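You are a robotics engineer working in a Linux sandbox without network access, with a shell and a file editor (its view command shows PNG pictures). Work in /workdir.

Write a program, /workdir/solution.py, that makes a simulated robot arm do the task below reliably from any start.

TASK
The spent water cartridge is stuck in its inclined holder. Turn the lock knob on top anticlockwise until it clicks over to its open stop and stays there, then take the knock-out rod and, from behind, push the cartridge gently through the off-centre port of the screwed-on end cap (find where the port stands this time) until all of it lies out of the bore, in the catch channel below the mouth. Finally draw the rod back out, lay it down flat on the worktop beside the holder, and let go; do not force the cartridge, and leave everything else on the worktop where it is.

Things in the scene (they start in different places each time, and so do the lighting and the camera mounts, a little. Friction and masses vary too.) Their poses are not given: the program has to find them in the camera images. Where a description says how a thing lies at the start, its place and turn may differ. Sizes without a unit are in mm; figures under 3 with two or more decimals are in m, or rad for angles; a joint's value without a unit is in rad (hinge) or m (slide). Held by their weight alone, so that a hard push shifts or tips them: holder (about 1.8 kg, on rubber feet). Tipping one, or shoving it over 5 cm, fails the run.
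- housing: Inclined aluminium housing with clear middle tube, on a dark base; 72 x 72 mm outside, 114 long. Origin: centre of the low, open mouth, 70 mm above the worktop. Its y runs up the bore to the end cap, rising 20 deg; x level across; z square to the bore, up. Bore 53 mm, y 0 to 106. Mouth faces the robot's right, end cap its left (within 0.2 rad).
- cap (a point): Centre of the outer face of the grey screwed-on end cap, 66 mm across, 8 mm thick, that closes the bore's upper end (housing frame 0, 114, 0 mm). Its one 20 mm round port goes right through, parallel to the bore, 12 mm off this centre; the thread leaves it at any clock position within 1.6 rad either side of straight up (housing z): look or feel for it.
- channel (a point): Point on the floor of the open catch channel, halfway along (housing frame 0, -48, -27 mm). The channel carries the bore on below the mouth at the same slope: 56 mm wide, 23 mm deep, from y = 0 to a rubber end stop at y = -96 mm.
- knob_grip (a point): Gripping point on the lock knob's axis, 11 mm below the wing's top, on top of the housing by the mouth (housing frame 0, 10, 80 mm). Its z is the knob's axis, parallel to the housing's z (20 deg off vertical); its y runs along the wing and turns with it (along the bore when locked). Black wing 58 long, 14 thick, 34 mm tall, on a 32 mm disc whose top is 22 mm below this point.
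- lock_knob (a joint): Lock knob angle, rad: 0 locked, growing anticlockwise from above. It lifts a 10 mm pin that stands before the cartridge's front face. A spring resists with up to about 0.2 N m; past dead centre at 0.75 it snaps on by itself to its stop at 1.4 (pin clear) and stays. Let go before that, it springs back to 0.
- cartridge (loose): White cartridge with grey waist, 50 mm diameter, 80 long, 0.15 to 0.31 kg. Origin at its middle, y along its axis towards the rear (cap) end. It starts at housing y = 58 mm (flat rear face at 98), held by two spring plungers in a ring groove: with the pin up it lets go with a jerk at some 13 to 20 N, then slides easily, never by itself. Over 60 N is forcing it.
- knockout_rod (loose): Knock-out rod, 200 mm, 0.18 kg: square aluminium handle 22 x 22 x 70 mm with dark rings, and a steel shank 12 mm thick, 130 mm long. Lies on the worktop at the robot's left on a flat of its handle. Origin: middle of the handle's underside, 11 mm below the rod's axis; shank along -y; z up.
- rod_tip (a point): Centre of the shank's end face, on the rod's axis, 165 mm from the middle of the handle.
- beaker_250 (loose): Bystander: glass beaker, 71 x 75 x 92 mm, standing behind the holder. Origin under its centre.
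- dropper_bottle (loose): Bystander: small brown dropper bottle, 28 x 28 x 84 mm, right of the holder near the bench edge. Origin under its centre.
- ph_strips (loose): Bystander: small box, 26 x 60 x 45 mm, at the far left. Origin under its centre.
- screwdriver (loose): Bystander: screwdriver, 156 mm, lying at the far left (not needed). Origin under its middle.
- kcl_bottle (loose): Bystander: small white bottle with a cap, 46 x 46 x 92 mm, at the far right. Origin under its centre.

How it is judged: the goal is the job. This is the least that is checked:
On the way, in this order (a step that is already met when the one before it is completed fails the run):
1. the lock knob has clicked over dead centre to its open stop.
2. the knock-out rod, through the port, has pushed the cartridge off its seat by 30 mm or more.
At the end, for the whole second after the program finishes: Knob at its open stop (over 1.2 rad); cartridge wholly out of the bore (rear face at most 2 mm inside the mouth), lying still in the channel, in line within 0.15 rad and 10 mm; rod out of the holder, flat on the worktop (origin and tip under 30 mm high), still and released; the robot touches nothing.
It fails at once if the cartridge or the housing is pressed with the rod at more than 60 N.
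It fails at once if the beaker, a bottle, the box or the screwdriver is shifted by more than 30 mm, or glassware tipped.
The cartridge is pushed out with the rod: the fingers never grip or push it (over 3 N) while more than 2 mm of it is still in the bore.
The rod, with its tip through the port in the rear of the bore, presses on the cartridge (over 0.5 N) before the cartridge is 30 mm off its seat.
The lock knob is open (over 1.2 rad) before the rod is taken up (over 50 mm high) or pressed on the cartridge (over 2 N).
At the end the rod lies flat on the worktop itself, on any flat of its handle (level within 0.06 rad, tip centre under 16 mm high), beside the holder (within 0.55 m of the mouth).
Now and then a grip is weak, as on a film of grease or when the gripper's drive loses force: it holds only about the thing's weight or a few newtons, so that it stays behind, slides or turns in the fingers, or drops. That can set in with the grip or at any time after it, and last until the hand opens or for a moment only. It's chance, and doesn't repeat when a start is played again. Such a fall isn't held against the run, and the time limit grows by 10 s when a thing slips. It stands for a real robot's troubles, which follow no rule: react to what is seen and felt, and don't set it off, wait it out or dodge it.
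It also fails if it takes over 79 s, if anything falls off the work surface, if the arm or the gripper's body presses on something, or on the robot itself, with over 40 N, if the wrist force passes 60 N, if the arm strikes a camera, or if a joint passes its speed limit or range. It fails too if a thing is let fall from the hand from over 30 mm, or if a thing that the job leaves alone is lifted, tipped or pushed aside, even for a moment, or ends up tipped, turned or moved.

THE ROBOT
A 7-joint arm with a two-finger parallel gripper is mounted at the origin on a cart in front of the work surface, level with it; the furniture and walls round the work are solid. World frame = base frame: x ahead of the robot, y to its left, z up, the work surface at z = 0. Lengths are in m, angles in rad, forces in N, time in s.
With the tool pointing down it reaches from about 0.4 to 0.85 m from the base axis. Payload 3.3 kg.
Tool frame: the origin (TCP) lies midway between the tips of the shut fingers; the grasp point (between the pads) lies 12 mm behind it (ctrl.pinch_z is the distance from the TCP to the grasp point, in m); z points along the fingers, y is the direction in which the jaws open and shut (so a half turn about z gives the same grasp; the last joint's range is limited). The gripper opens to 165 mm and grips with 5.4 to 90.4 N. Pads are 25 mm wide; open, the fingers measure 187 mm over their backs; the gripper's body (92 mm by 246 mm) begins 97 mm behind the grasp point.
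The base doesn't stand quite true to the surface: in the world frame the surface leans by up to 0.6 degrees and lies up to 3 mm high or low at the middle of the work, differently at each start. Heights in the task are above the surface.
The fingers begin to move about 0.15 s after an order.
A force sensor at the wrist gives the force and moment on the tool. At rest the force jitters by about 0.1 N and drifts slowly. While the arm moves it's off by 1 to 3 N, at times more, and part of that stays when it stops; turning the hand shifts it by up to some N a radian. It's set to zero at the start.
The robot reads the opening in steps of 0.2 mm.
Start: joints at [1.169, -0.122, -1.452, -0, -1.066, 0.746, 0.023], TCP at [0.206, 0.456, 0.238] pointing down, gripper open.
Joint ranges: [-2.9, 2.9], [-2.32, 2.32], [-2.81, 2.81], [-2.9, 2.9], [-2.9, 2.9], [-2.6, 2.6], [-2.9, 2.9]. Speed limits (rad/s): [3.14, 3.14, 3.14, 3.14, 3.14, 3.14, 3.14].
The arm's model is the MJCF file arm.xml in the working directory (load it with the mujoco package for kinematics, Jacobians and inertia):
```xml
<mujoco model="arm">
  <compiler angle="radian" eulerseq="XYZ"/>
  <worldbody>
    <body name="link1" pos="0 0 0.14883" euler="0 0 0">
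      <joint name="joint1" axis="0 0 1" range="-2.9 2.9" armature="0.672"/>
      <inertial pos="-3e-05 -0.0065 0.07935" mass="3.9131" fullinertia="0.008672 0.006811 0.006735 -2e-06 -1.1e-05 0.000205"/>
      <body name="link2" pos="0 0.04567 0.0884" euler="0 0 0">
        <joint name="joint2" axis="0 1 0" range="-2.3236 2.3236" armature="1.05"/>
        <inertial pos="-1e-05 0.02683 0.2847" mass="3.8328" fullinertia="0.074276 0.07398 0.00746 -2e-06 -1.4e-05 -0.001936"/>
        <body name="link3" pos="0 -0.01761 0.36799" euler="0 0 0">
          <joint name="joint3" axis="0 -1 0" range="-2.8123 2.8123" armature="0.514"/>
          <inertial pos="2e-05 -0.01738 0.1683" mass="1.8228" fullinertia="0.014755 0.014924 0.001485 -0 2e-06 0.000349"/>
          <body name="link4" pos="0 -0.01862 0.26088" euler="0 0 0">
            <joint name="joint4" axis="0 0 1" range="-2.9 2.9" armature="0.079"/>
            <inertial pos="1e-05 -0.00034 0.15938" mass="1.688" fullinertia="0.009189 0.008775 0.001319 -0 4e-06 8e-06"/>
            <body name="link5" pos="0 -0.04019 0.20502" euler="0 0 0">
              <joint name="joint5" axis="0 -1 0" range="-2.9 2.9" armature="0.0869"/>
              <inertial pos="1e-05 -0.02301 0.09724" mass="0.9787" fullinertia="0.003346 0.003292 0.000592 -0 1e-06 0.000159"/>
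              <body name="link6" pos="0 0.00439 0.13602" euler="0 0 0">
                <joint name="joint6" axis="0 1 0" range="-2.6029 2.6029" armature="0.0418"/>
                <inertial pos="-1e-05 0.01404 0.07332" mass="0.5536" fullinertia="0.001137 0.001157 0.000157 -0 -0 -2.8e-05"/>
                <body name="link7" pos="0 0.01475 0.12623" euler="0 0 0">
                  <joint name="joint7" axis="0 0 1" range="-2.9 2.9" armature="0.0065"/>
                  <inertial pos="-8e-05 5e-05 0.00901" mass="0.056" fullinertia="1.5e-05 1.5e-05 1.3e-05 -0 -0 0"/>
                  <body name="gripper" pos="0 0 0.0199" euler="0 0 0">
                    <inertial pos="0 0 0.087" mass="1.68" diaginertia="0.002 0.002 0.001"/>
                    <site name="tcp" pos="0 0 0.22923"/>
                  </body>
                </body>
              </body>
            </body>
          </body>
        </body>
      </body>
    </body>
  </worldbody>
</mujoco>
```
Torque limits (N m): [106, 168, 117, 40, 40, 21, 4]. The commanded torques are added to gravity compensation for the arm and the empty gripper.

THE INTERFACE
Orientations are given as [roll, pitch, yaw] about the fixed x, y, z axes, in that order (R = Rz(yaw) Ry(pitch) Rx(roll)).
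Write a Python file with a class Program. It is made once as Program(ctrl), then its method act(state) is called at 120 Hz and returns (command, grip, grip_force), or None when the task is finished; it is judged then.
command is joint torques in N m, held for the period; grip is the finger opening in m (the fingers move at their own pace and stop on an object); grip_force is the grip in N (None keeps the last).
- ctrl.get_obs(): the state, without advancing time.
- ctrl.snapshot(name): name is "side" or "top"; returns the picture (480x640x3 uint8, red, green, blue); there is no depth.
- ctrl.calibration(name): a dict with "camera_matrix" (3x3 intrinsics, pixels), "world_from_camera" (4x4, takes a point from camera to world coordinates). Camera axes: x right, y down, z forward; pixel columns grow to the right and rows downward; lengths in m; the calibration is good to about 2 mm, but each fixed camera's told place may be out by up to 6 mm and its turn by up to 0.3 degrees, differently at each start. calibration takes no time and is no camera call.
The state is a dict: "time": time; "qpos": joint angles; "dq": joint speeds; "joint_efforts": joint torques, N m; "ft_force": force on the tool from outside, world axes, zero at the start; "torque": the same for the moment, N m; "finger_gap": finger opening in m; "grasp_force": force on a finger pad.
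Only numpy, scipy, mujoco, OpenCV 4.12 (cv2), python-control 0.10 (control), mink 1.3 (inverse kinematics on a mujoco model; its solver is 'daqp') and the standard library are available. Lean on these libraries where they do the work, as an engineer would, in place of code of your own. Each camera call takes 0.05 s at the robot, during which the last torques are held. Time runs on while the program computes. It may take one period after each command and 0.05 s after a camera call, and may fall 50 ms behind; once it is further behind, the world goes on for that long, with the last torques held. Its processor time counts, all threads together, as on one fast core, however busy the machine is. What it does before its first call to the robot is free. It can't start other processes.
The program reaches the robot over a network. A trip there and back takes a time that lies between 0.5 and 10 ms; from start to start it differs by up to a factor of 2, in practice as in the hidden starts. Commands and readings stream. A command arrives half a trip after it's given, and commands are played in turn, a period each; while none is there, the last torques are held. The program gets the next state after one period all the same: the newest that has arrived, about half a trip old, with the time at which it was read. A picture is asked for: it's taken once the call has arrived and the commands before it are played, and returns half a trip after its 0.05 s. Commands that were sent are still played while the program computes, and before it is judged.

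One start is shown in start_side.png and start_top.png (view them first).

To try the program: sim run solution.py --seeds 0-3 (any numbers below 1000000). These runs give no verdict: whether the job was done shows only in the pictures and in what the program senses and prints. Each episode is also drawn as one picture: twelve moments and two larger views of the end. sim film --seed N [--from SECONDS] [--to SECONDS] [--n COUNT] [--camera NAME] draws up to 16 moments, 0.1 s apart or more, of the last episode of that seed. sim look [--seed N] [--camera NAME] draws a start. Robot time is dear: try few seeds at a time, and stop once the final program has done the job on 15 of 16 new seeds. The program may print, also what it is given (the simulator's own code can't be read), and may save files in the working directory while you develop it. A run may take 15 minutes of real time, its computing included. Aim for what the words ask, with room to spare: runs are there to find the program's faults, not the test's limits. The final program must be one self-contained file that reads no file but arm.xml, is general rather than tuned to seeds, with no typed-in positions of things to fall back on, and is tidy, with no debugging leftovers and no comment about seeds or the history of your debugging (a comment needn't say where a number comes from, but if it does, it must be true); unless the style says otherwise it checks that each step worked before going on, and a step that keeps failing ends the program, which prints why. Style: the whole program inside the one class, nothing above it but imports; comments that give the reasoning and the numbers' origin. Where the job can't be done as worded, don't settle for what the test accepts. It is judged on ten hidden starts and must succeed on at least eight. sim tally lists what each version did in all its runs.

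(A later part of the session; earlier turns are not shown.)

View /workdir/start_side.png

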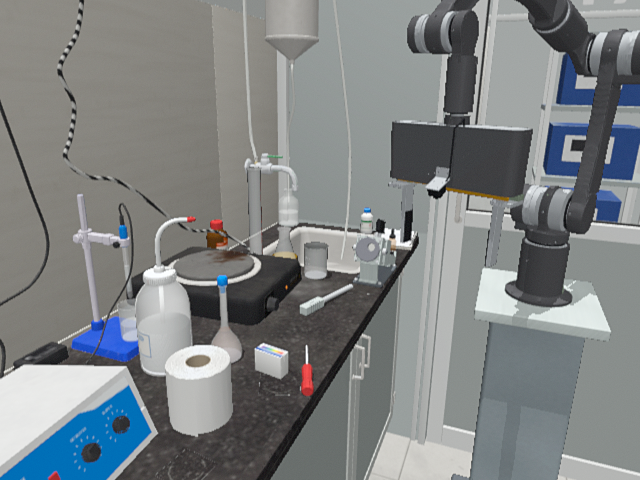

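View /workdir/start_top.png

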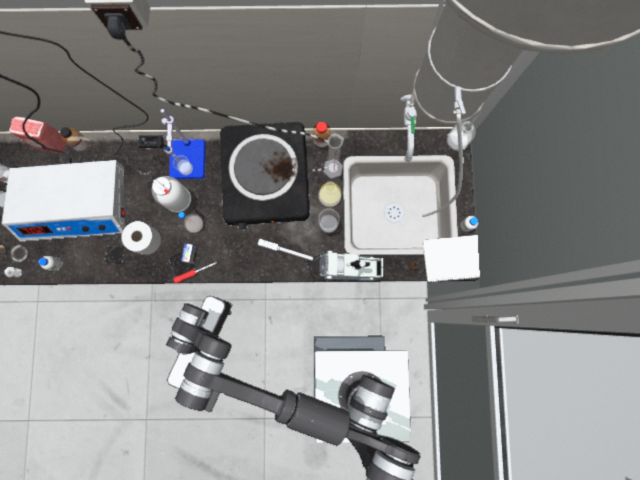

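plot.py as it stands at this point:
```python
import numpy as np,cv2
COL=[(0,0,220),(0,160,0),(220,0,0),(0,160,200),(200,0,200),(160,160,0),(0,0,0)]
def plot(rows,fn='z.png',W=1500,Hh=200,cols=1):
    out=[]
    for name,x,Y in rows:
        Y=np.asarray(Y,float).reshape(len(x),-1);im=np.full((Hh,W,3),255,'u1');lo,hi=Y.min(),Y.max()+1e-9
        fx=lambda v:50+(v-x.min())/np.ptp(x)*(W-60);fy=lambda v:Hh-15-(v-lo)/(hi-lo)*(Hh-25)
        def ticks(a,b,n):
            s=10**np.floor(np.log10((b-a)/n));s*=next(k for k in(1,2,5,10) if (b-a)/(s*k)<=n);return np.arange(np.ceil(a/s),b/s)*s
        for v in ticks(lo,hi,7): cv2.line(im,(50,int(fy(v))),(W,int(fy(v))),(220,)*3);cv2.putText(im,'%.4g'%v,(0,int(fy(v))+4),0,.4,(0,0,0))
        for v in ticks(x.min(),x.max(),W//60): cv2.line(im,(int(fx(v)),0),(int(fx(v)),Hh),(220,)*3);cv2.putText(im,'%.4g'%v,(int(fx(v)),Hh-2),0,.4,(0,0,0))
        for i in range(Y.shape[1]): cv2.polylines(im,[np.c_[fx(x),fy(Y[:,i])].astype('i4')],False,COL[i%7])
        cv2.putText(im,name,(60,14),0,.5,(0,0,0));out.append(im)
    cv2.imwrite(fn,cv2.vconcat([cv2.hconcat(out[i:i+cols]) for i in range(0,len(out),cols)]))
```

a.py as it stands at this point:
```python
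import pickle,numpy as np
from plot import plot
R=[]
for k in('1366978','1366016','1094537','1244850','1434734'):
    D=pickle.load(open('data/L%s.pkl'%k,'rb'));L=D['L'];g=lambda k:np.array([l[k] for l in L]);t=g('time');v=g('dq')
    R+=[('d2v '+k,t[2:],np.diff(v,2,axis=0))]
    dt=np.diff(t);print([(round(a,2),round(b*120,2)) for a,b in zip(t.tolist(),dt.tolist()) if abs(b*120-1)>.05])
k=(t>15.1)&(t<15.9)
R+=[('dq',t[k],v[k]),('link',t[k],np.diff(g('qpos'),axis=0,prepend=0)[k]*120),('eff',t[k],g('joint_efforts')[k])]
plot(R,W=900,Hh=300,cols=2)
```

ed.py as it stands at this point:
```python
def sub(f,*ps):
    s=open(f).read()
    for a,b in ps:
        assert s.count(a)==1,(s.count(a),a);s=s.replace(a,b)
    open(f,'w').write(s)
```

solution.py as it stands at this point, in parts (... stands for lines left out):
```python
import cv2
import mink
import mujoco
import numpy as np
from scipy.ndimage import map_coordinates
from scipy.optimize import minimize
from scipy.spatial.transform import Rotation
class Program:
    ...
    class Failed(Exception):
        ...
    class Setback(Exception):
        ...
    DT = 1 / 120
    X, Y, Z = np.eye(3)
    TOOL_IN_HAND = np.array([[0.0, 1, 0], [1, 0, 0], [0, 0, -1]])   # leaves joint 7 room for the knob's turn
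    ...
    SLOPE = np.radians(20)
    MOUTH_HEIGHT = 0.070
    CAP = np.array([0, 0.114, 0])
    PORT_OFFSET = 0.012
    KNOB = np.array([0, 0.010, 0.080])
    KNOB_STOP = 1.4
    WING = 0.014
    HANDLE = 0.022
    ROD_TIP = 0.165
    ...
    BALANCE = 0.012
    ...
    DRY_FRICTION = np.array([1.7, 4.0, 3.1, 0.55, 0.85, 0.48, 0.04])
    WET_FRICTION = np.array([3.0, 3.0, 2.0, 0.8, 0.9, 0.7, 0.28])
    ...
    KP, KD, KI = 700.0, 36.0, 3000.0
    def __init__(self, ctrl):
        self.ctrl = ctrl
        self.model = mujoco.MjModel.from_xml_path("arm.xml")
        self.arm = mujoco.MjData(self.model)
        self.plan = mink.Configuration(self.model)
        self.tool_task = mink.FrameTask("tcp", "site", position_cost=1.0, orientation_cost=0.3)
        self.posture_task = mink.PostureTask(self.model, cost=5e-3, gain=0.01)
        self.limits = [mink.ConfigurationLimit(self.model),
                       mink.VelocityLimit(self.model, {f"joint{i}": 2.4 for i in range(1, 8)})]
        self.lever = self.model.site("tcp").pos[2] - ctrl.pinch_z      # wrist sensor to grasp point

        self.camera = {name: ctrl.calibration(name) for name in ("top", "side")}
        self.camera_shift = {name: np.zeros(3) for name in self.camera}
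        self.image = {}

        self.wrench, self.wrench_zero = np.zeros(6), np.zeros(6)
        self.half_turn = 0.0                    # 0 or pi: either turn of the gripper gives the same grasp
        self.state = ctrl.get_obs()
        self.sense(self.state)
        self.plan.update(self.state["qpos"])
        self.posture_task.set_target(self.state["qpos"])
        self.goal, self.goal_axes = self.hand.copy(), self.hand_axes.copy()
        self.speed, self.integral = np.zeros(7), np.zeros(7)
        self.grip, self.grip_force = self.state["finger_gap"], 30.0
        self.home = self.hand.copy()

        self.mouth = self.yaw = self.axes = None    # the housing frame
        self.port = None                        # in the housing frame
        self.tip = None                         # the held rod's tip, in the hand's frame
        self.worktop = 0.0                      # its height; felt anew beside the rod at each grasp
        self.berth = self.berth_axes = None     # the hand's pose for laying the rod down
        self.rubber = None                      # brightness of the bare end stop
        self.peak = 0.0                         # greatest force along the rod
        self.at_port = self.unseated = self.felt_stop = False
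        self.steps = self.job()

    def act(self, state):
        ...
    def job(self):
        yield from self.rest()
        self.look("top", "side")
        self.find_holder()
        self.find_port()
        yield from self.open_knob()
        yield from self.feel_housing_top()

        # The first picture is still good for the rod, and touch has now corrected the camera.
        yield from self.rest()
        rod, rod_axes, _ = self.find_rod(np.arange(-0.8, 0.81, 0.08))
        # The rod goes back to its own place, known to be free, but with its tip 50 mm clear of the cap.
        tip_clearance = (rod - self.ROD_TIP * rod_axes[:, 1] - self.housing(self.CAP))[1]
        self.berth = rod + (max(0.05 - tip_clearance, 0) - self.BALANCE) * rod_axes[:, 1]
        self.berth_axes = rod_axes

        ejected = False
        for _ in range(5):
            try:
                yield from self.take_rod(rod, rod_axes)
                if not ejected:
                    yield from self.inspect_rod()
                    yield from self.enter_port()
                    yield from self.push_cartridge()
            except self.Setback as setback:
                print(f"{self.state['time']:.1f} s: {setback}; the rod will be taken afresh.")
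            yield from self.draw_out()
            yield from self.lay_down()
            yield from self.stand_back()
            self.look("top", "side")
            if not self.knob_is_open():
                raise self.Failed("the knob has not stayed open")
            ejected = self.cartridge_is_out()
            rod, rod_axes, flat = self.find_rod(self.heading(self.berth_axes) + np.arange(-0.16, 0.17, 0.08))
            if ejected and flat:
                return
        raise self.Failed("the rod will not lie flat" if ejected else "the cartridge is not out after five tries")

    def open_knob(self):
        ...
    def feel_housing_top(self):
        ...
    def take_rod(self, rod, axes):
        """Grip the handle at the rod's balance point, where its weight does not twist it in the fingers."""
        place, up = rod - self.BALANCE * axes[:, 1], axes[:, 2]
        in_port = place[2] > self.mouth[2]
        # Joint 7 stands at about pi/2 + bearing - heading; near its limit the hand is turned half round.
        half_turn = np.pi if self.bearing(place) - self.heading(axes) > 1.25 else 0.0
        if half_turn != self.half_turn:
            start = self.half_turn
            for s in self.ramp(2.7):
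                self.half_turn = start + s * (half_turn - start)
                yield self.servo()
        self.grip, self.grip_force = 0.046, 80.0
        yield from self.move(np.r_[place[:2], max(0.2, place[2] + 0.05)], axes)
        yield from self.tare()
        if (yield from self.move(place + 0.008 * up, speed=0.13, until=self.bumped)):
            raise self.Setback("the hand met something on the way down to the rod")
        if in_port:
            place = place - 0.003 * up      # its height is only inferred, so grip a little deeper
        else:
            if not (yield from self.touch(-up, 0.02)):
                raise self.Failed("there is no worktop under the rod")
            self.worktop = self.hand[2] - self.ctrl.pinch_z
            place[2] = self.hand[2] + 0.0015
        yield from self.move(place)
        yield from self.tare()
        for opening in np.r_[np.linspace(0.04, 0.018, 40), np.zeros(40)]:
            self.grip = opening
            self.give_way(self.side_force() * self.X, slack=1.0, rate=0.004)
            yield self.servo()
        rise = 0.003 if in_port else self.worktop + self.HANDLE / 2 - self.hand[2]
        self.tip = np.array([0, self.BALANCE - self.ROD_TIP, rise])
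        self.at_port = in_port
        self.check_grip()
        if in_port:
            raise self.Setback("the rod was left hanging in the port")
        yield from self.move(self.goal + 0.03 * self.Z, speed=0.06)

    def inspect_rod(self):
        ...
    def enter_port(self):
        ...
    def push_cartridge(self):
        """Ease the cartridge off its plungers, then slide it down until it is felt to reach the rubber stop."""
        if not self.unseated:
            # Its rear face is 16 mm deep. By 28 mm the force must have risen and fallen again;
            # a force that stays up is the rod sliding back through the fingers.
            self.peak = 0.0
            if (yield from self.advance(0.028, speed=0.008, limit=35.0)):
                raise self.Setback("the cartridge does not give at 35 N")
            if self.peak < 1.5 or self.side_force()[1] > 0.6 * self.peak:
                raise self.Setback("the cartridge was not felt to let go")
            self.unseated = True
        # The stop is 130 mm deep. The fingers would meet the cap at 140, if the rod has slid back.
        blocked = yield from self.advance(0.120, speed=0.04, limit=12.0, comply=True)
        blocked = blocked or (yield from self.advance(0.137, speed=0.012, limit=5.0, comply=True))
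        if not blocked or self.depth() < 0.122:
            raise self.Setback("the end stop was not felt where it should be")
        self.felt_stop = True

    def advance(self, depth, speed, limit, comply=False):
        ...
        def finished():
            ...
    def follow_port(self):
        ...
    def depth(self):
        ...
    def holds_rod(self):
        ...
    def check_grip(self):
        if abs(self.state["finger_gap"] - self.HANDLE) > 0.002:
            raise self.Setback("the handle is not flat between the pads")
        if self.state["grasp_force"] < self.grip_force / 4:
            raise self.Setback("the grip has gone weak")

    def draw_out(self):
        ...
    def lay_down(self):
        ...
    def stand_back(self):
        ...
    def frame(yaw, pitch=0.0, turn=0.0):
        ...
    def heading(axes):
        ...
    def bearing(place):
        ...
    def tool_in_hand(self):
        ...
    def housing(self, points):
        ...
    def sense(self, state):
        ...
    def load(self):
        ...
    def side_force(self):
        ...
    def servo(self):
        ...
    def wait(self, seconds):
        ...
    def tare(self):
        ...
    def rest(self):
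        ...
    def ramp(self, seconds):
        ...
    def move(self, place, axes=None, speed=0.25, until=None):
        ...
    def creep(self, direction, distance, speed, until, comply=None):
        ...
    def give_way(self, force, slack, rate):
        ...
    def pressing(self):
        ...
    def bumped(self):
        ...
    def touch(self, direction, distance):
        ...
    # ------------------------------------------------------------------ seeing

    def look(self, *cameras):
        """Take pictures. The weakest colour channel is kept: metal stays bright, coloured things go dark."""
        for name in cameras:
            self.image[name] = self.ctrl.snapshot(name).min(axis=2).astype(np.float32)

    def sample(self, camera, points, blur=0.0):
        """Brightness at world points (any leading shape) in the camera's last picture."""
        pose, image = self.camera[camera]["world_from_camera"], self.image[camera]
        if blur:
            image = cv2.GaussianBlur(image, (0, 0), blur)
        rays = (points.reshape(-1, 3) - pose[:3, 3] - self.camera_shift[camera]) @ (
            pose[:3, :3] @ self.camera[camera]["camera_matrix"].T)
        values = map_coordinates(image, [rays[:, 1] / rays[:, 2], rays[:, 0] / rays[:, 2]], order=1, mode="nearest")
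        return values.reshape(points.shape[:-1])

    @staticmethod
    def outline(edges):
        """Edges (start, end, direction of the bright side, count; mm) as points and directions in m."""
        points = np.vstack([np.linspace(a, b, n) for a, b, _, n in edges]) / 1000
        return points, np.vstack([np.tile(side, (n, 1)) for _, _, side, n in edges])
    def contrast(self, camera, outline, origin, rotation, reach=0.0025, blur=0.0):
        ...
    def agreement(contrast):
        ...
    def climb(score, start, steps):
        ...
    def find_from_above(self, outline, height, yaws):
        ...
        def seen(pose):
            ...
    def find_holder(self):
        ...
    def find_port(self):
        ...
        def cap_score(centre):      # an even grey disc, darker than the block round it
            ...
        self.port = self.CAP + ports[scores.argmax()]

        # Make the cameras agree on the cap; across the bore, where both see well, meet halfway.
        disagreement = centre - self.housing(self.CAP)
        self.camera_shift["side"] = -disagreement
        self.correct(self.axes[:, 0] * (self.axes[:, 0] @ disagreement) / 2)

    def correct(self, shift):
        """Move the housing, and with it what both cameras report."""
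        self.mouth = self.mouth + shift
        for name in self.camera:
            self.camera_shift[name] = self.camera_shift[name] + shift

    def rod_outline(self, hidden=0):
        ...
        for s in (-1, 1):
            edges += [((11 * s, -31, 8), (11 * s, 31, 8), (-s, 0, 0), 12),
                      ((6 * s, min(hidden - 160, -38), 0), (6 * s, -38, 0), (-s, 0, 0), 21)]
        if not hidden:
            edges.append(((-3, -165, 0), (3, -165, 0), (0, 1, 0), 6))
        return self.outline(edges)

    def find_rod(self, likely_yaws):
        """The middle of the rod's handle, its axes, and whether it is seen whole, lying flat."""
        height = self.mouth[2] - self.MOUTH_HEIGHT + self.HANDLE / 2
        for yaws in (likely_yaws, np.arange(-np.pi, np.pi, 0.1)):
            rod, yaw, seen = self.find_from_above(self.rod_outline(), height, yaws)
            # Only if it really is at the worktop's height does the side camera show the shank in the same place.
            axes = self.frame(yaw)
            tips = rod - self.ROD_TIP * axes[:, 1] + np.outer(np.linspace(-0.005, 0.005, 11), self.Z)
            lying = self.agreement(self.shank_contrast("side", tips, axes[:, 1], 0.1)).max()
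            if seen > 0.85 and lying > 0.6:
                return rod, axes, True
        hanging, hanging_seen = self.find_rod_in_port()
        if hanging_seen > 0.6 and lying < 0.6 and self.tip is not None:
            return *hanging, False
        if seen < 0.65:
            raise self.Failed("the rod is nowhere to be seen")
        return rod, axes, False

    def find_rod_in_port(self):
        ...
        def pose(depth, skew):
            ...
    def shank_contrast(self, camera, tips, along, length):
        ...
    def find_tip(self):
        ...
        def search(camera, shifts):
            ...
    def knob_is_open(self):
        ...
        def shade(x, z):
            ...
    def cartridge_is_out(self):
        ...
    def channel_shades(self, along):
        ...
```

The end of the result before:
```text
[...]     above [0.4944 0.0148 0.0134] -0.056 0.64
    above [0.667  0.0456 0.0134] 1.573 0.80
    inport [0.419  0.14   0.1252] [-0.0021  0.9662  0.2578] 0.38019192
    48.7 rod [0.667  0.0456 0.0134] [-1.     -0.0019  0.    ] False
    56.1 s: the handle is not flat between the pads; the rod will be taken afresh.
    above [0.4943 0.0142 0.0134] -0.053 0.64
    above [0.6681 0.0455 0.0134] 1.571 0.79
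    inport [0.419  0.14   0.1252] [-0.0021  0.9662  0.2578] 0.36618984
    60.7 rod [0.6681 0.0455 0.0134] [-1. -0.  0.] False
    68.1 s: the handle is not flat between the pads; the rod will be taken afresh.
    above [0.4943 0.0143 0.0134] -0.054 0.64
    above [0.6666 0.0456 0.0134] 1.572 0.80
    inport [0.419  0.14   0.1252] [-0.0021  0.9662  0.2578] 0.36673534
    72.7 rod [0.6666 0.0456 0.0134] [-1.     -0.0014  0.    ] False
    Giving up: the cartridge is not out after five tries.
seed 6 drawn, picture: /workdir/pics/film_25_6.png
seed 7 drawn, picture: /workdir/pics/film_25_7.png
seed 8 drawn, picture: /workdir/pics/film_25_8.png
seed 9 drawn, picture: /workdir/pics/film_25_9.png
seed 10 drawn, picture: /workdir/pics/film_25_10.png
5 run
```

```bash
cd /workdir; cat > a.py <<'E'
import pickle,numpy as np,cv2
from plot import plot
R=[]
for k,a,b in(('1369550',22.5,27),('1328203',30.5,35),('1451099',22,27),('1451099',31,38)):
    D=pickle.load(open('data/L%s.pkl'%k,'rb'));L=[l for l in D['L'] if a<l['time']<b];g=lambda k:np.array([l[k] for l in L]);t=g('time')
    R+=[('depth',t,267-(g('hand')-D['mouth'])@D['axes'][:,1]*1e3),('side x,y Fy Fz',t,np.c_[g('side')[:,:2],g('load')[:,0,1:]]),('grip',t,np.c_[g('finger_gap')*1e3,g('grasp_force')])]
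plot(R,W=600,Hh=250,cols=3);R=[]
for k,i in(('1451099',-2),('1451099',-1),('1328203',-4)):
    p=pickle.load(open('data/L%s.pkl'%k,'rb'))['P'][i]
    R.append(cv2.resize(cv2.hconcat([p['image']['top'][195:325,220:420],p['image']['side'][205:335,260:440]]),None,fx=3.6,fy=3.6,interpolation=cv2.INTER_CUBIC).clip(0,255).astype('u1'))
cv2.imwrite('side.png',cv2.vconcat(R))
E
python a.py; sim film --seed 10 --from 33.7 --to 35.2 --n 12 --camera side
```

View /workdir/z.png

View /workdir/side.png

```text
picture: /workdir/pics/part_0_10.png
```

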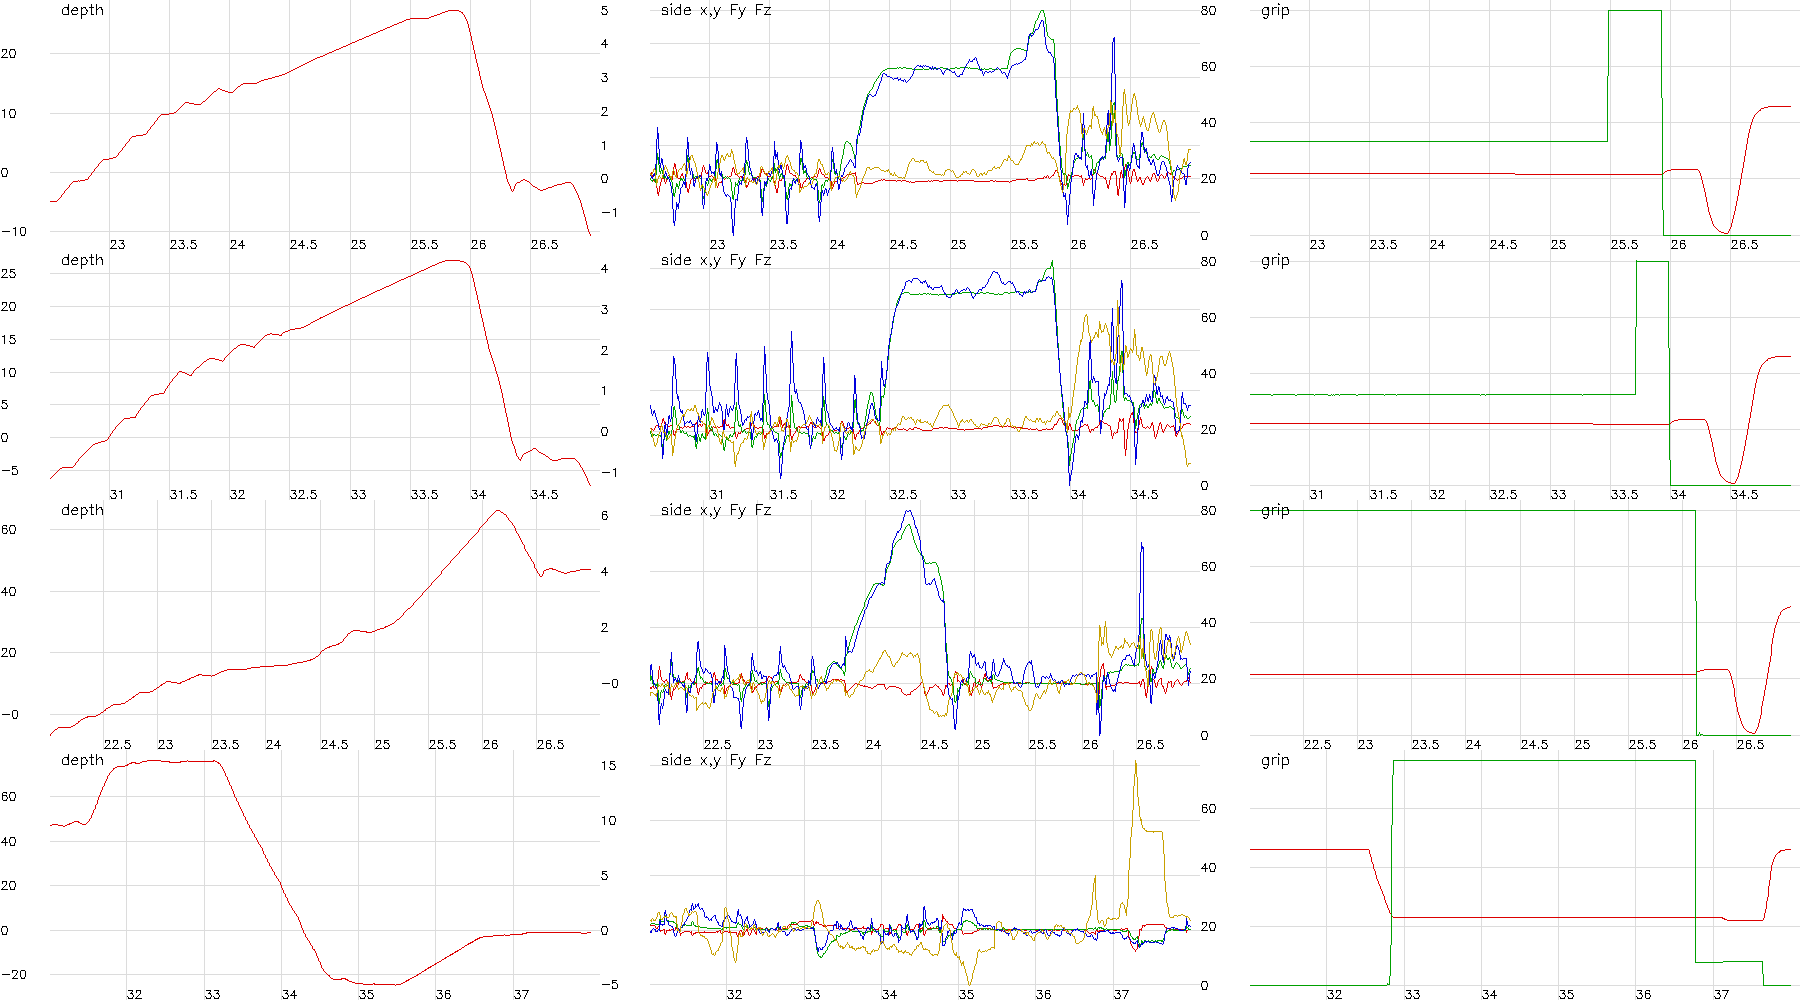

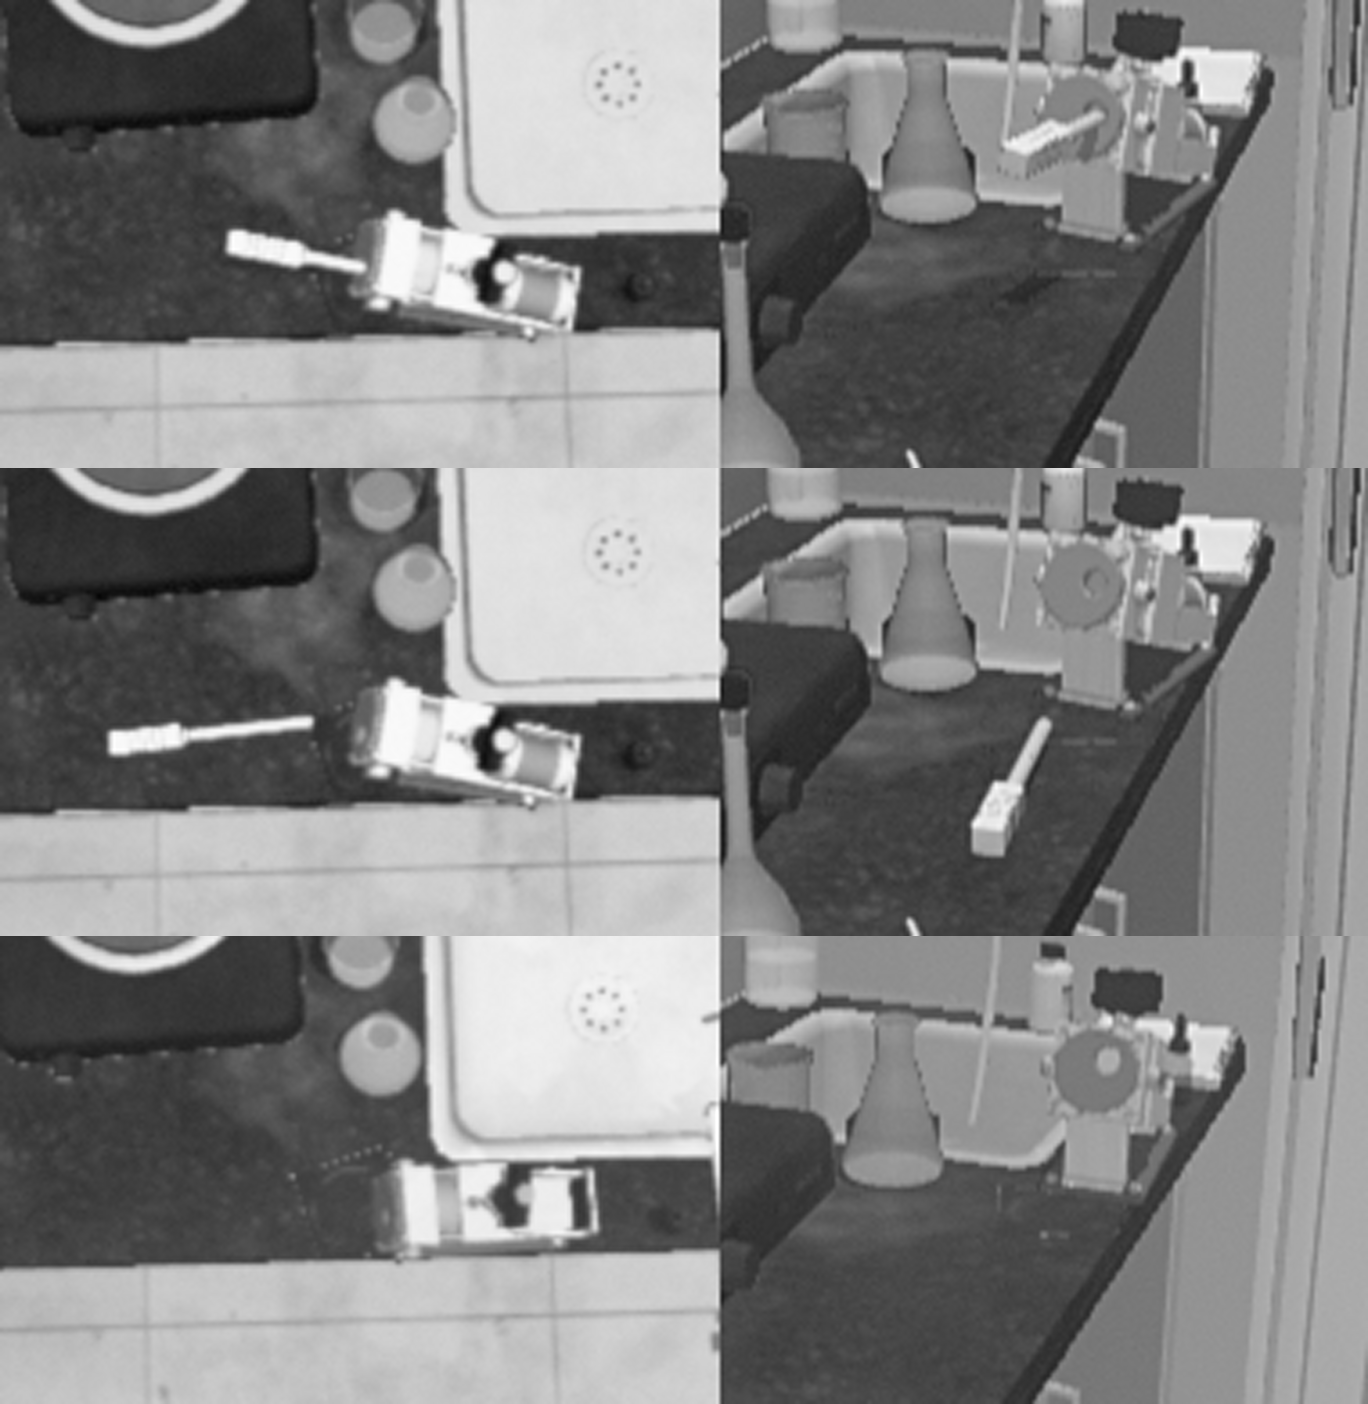

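```bash
cd /workdir; python - <<'E'
import pickle,numpy as np
L=pickle.load(open('data/L1451099.pkl','rb'))['L']
print([(l['time'].__round__(1),round(float(l['hand'][2]),4),round(l['finger_gap'],4)) for l in L if 36.5<l['time']<37.8][::15])
from ed import sub
sub('solution.py',
('''    def sample(self, camera, points, blur=0.0):
        """Brightness at world points (any leading shape) in the camera's last picture."""
        pose, image = self.camera[camera]["world_from_camera"], self.image[camera]
        if blur:
            image = cv2.GaussianBlur(image, (0, 0), blur)
        rays = (points.reshape(-1, 3) - pose[:3, 3] - self.camera_shift[camera]) @ (
            pose[:3, :3] @ self.camera[camera]["camera_matrix"].T)
        values = map_coordinates(image, [rays[:, 1] / rays[:, 2], rays[:, 0] / rays[:, 2]], order=1, mode="nearest")
        return values.reshape(points.shape[:-1])
''','''    def project(self, camera, points):
        """Pixel column and row of each world point."""
        pose, lens = self.camera[camera]["world_from_camera"], self.camera[camera]["camera_matrix"]
        rays = (points - pose[:3, 3] - self.camera_shift[camera]) @ (pose[:3, :3] @ lens.T)
        return rays[:, :2] / rays[:, 2:]

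    def sample(self, camera, points, blur=0.0):
        """Brightness at world points (any leading shape) in the camera's last picture."""
        image = cv2.GaussianBlur(self.image[camera], (0, 0), blur) if blur else self.image[camera]
        columns, rows = self.project(camera, points.reshape(-1, 3)).T
        return map_coordinates(image, [rows, columns], order=1, mode="nearest").reshape(points.shape[:-1])
'''),
('''    def find_rod(self, likely_yaws):
        """The middle of the rod's handle, its axes, and whether it is seen whole, lying flat."""
''','''    def learn_scenery(self, rod, axes):
        """Keep the top picture with the rod painted out, so that no bright rim is later taken for a dropped rod."""
        ends = self.project("top", rod + np.outer([0.035, -self.ROD_TIP], axes[:, 1])).round().astype(int).tolist()
        mask = cv2.line(np.zeros(self.image["top"].shape, np.uint8), *ends, 255, 12)    # the handle is 7 px wide
        self.scenery = np.where(mask, np.percentile(self.image["top"][mask > 0], 25), self.image["top"])

    def find_rod(self, likely_yaws):
        """The middle of the rod's handle, its axes, and whether it is seen whole, lying flat.

        Takes the scenery out of the top picture, so this must be that picture's last use.
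        """
        self.image["top"] = np.maximum(self.image["top"] - self.scenery, 0)
'''),
("if seen > 0.85 and lying > 0.6:","if seen > 0.85 and lying:"),
("lying = self.agreement(self.shank_contrast(\"side\", tips, axes[:, 1], 0.1)).max()","lying = self.agreement(self.shank_contrast(\"side\", tips, axes[:, 1], 0.1)).max() > 0.4"),
("if hanging_seen > 0.6 and lying < 0.6 and self.tip is not None:","if hanging_seen > 0.8 and not (lying and seen > 0.65):"),
("        self.image = {}\n","        self.image, self.scenery = {}, 0.0\n"),
("        # The rod goes back to its own","        self.learn_scenery(rod, rod_axes)\n        # The rod goes back to its own"),
("""        if self.state["grasp_force"] < self.grip_force / 4:
""","""        # Only the plungers call for a firm grip; a loose cartridge takes under 1 N to slide.
        if self.state["grasp_force"] < 0.7 * self.grip_force and not (self.unseated and self.at_port):
"""),
("By 28 mm the","By 31 mm the"),("self.advance(0.028,","self.advance(0.031,"),
("place - 0.003 * up      # its height is only inferred, so grip a little deeper","place - 0.009 * up      # its height is only inferred, and too deep is safer than too shallow"),
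("rise = 0.003 if","rise = 0.009 if"),
("; the rod will be taken afresh.","; backing off to look again."))
import re
s=open('dev.part').read()
s=re.sub("INJ=.*","INJ={'1213985':lambda s,n:'open_knob' in n and .4<s.heading(s.hand_axes)-s.yaw<.5 and s.state['grasp_force']>5,'1143419':lambda s,n:'open_knob' in n and .65<s.heading(s.hand_axes)-s.yaw<.8 and s.state['grasp_force']>5,'1369550':lambda s,n:'draw_out' in n and .1<s.depth()<.125,'1328203':lambda s,n:'draw_out' in n and s.felt_stop and s.depth()<.05}",s)
s=s.replace("r=(r[0],.0235,r[2])","r=(r[0],.06 if 'open_knob' in names else .0235,r[2])")
s=s.replace("    def correct(s","""    def take_rod(s,*a):
        if s.key=='1143419' and INJ: s.bearing=lambda p:Base.bearing(p)+1
        yield from super().take_rod(*a)
    def shank_contrast(s,*a):
        r=super().shank_contrast(*a);print('shank',a[0],'%.2f'%s.agreement(r).max());return r
    def correct(s""")
open('dev.part','w').write(s)
E
cat solution.py dev.part > dev.py; sim run dev.py --seeds 6,7,9,10
```

```text
[(36.5, 0.0249, 0.0231), (36.6, 0.0203, 0.0231), (36.8, 0.0196, 0.0231), (36.9, 0.0193, 0.0231), (37.0, 0.0193, 0.0231), (37.1, 0.0177, 0.0225), (37.3, 0.0157, 0.0219), (37.4, 0.0157, 0.0219), (37.5, 0.0157, 0.0219), (37.6, 0.0157, 0.0219), (37.8, 0.0149, 0.0404)]
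seed 6: ran (38.31 s, 0.53 s of it while the program computed)
  peaks (forces smoothed over 0.04 s; joint_speed as a share of its limit): {'wrist_N': 9.44, 'joint_speed': 0.58}
  printed:
    log 1213985
    above [0.4422 0.0453 0.07  ] -0.053 0.92
    correct [-0.0005  0.     -0.    ]
    INJECT 6.3833
    correct [-0.0014  0.0049  0.    ]
    correct [ 0.     -0.      0.0015]
    above [0.4876 0.351  0.0141] -0.255 1.00
    shank side 0.98
    13.7 rod [0.4876 0.351  0.0141] [0.2519 0.9678 0.    ] True
    shank top 1.00
    shank side 0.99
    tip [0.    0.    0.004]
    adv (0.011,) False depth 0.0111 peak 0.2 F 0.0
    adv (0.031,) False depth 0.0310 peak 4.4 F 0.1
    adv (0.12,) False depth 0.1201 peak 4.4 F 0.0
    adv (0.137,) True depth 0.1279 peak 5.5 F 5.5
    above [0.4912 0.3662 0.0141] -0.252 1.00
    shank side 0.98
    36.6 rod [0.4912 0.3662 0.0141] [0.2492 0.9685 0.    ] True
    Done.
seed 7: ran (41.12 s, 0.54 s of it while the program computed)
  peaks (forces smoothed over 0.04 s; joint_speed as a share of its limit): {'wrist_N': 6.26, 'joint_speed': 0.69}
  printed:
    log 1143419
    above [0.4418 0.0414 0.07  ] -0.088 0.94
    correct [0. 0. 0.]
    INJECT 6.7
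    correct [-0.0048  0.0001  0.    ]
    correct [-0.     0.     0.001]
    above [0.5266 0.3722 0.012 ] -0.043 1.00
    shank side 0.87
    13.8 rod [0.5266 0.3722 0.012 ] [0.0425 0.9991 0.    ] True
    shank top 1.00
    shank side 0.84
    tip [0.     0.0005 0.    ]
    adv (0.011,) False depth 0.0111 peak 0.2 F 0.0
    adv (0.031,) False depth 0.0310 peak 4.3 F -0.1
    adv (0.12,) False depth 0.1202 peak 4.3 F 0.1
    adv (0.137,) True depth 0.1284 peak 5.1 F 5.1
    above [0.5263 0.3721 0.012 ] -0.043 1.00
    shank side 0.81
    39.5 rod [0.5263 0.3721 0.012 ] [0.0427 0.9991 0.    ] True
    Done.
seed 9: ran (39.22 s, 0.55 s of it while the program computed)
  peaks (forces smoothed over 0.04 s; joint_speed as a share of its limit): {'wrist_N': 12.72, 'joint_speed': 0.52}
  printed:
    log 1369550
    above [0.4478 0.0307 0.07  ] -0.070 0.92
    correct [-0.001 -0.     0.   ]
    correct [-0.0061  0.0002 -0.    ]
    correct [ 0.     -0.      0.0004]
    above [0.5286 0.4558 0.0115] -0.287 1.00
    shank side 0.78
    13.8 rod [0.5286 0.4558 0.0115] [0.2827 0.9592 0.    ] True
    shank top 1.00
    shank side 0.93
    tip [ 0.     -0.001   0.0045]
    adv (0.011,) False depth 0.0110 peak 0.8 F -0.0
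    adv (0.031,) False depth 0.0310 peak 4.9 F -0.0
    adv (0.12,) False depth 0.1202 peak 4.9 F 0.2
    adv (0.137,) True depth 0.1284 peak 5.2 F 5.2
    INJECT 29.45
    above [0.5226 0.4311 0.0115] -0.288 1.00
    shank side 0.84
    37.5 rod [0.5226 0.4311 0.0115] [0.2845 0.9587 0.    ] True
    Done.
seed 10: ran (62.28 s, 4.19 s of it while the program computed)
  peaks (forces smoothed over 0.04 s; joint_speed as a share of its limit): {'wrist_N': 5.04, 'joint_speed': 0.61}
  printed:
    log 1328203
    above [ 0.4323 -0.0009  0.07  ] 0.043 0.95
    correct [ 0.001 -0.    -0.   ]
    correct [-0.0007 -0.0015 -0.    ]
    correct [0.     0.     0.0031]
    above [0.4677 0.4148 0.0134] -0.075 1.00
    shank side 0.88
    13.4 rod [0.4677 0.4148 0.0134] [0.0747 0.9972 0.    ] True
    shank top 0.99
    shank side 0.89
    tip [ 0.     -0.0005  0.0015]
    adv (0.011,) False depth 0.0111 peak 0.8 F 0.0
    adv (0.031,) False depth 0.0310 peak 5.5 F 0.1
    adv (0.12,) False depth 0.1201 peak 5.5 F 0.0
    adv (0.137,) True depth 0.1275 peak 5.5 F 5.2
    INJECT 29.875
    above [0.4169 0.2375 0.0134] 0.076 0.82
    shank side -0.01
    above [0.4169 0.2374 0.0134] 0.076 0.82
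    shank side -0.01
    inport [0.4089 0.2281 0.1076] [-0.08    0.9951 -0.0588] 0.9878292
    32.8 rod [0.4089 0.2281 0.1076] [-0.08    0.9951 -0.0588] False
    36.9 s: the handle is not flat between the pads; backing off to look again.
    above [0.4169 0.2376 0.0134] 0.076 0.83
    shank side -0.01
    above [0.4169 0.2375 0.0134] 0.076 0.83
    shank side -0.01
    inport [0.4089 0.2281 0.1076] [-0.08    0.9951 -0.0588] 0.987592
    39.5 rod [0.4089 0.2281 0.1076] [-0.08    0.9951 -0.0588] False
    43.7 s: the handle is not flat between the pads; backing off to look again.
    above [0.4169 0.2376 0.0134] 0.076 0.83
    shank side -0.01
    above [0.4169 0.2375 0.0134] 0.076 0.83
    shank side -0.01
    inport [0.4088 0.2306 0.1033] [-0.0793  0.9927 -0.0911] 0.9886823
    46.3 rod [0.4088 0.2306 0.1033] [-0.0793  0.9927 -0.0911] False
    50.5 s: the handle is not flat between the pads; backing off to look again.
    above [0.4169 0.2375 0.0134] 0.076 0.83
    shank side -0.01
    above [0.4169 0.2375 0.0134] 0.076 0.82
    shank side -0.01
    inport [0.4089 0.2281 0.1076] [-0.08    0.9951 -0.0588] 0.98787457
    53.1 rod [0.4089 0.2281 0.1076] [-0.08    0.9951 -0.0588] False
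    57.2 s: the handle is not flat between the pads; backing off to look again.
    above [0.4169 0.2376 0.0134] 0.076 0.82
    shank side -0.01
    above [0.4169 0.2375 0.0134] 0.076 0.82
    shank side -0.01
    inport [0.4089 0.2281 0.1076] [-0.08    0.9951 -0.0588] 0.9875871
    59.9 rod [0.4089 0.2281 0.1076] [-0.08    0.9951 -0.0588] False
    Giving up: the rod will not lie flat.
seed 6 drawn, picture: /workdir/pics/film_29_6.png
seed 7 drawn, picture: /workdir/pics/film_29_7.png
seed 9 drawn, picture: /workdir/pics/film_29_9.png
seed 10 drawn, picture: /workdir/pics/film_29_10.png
4 run
```

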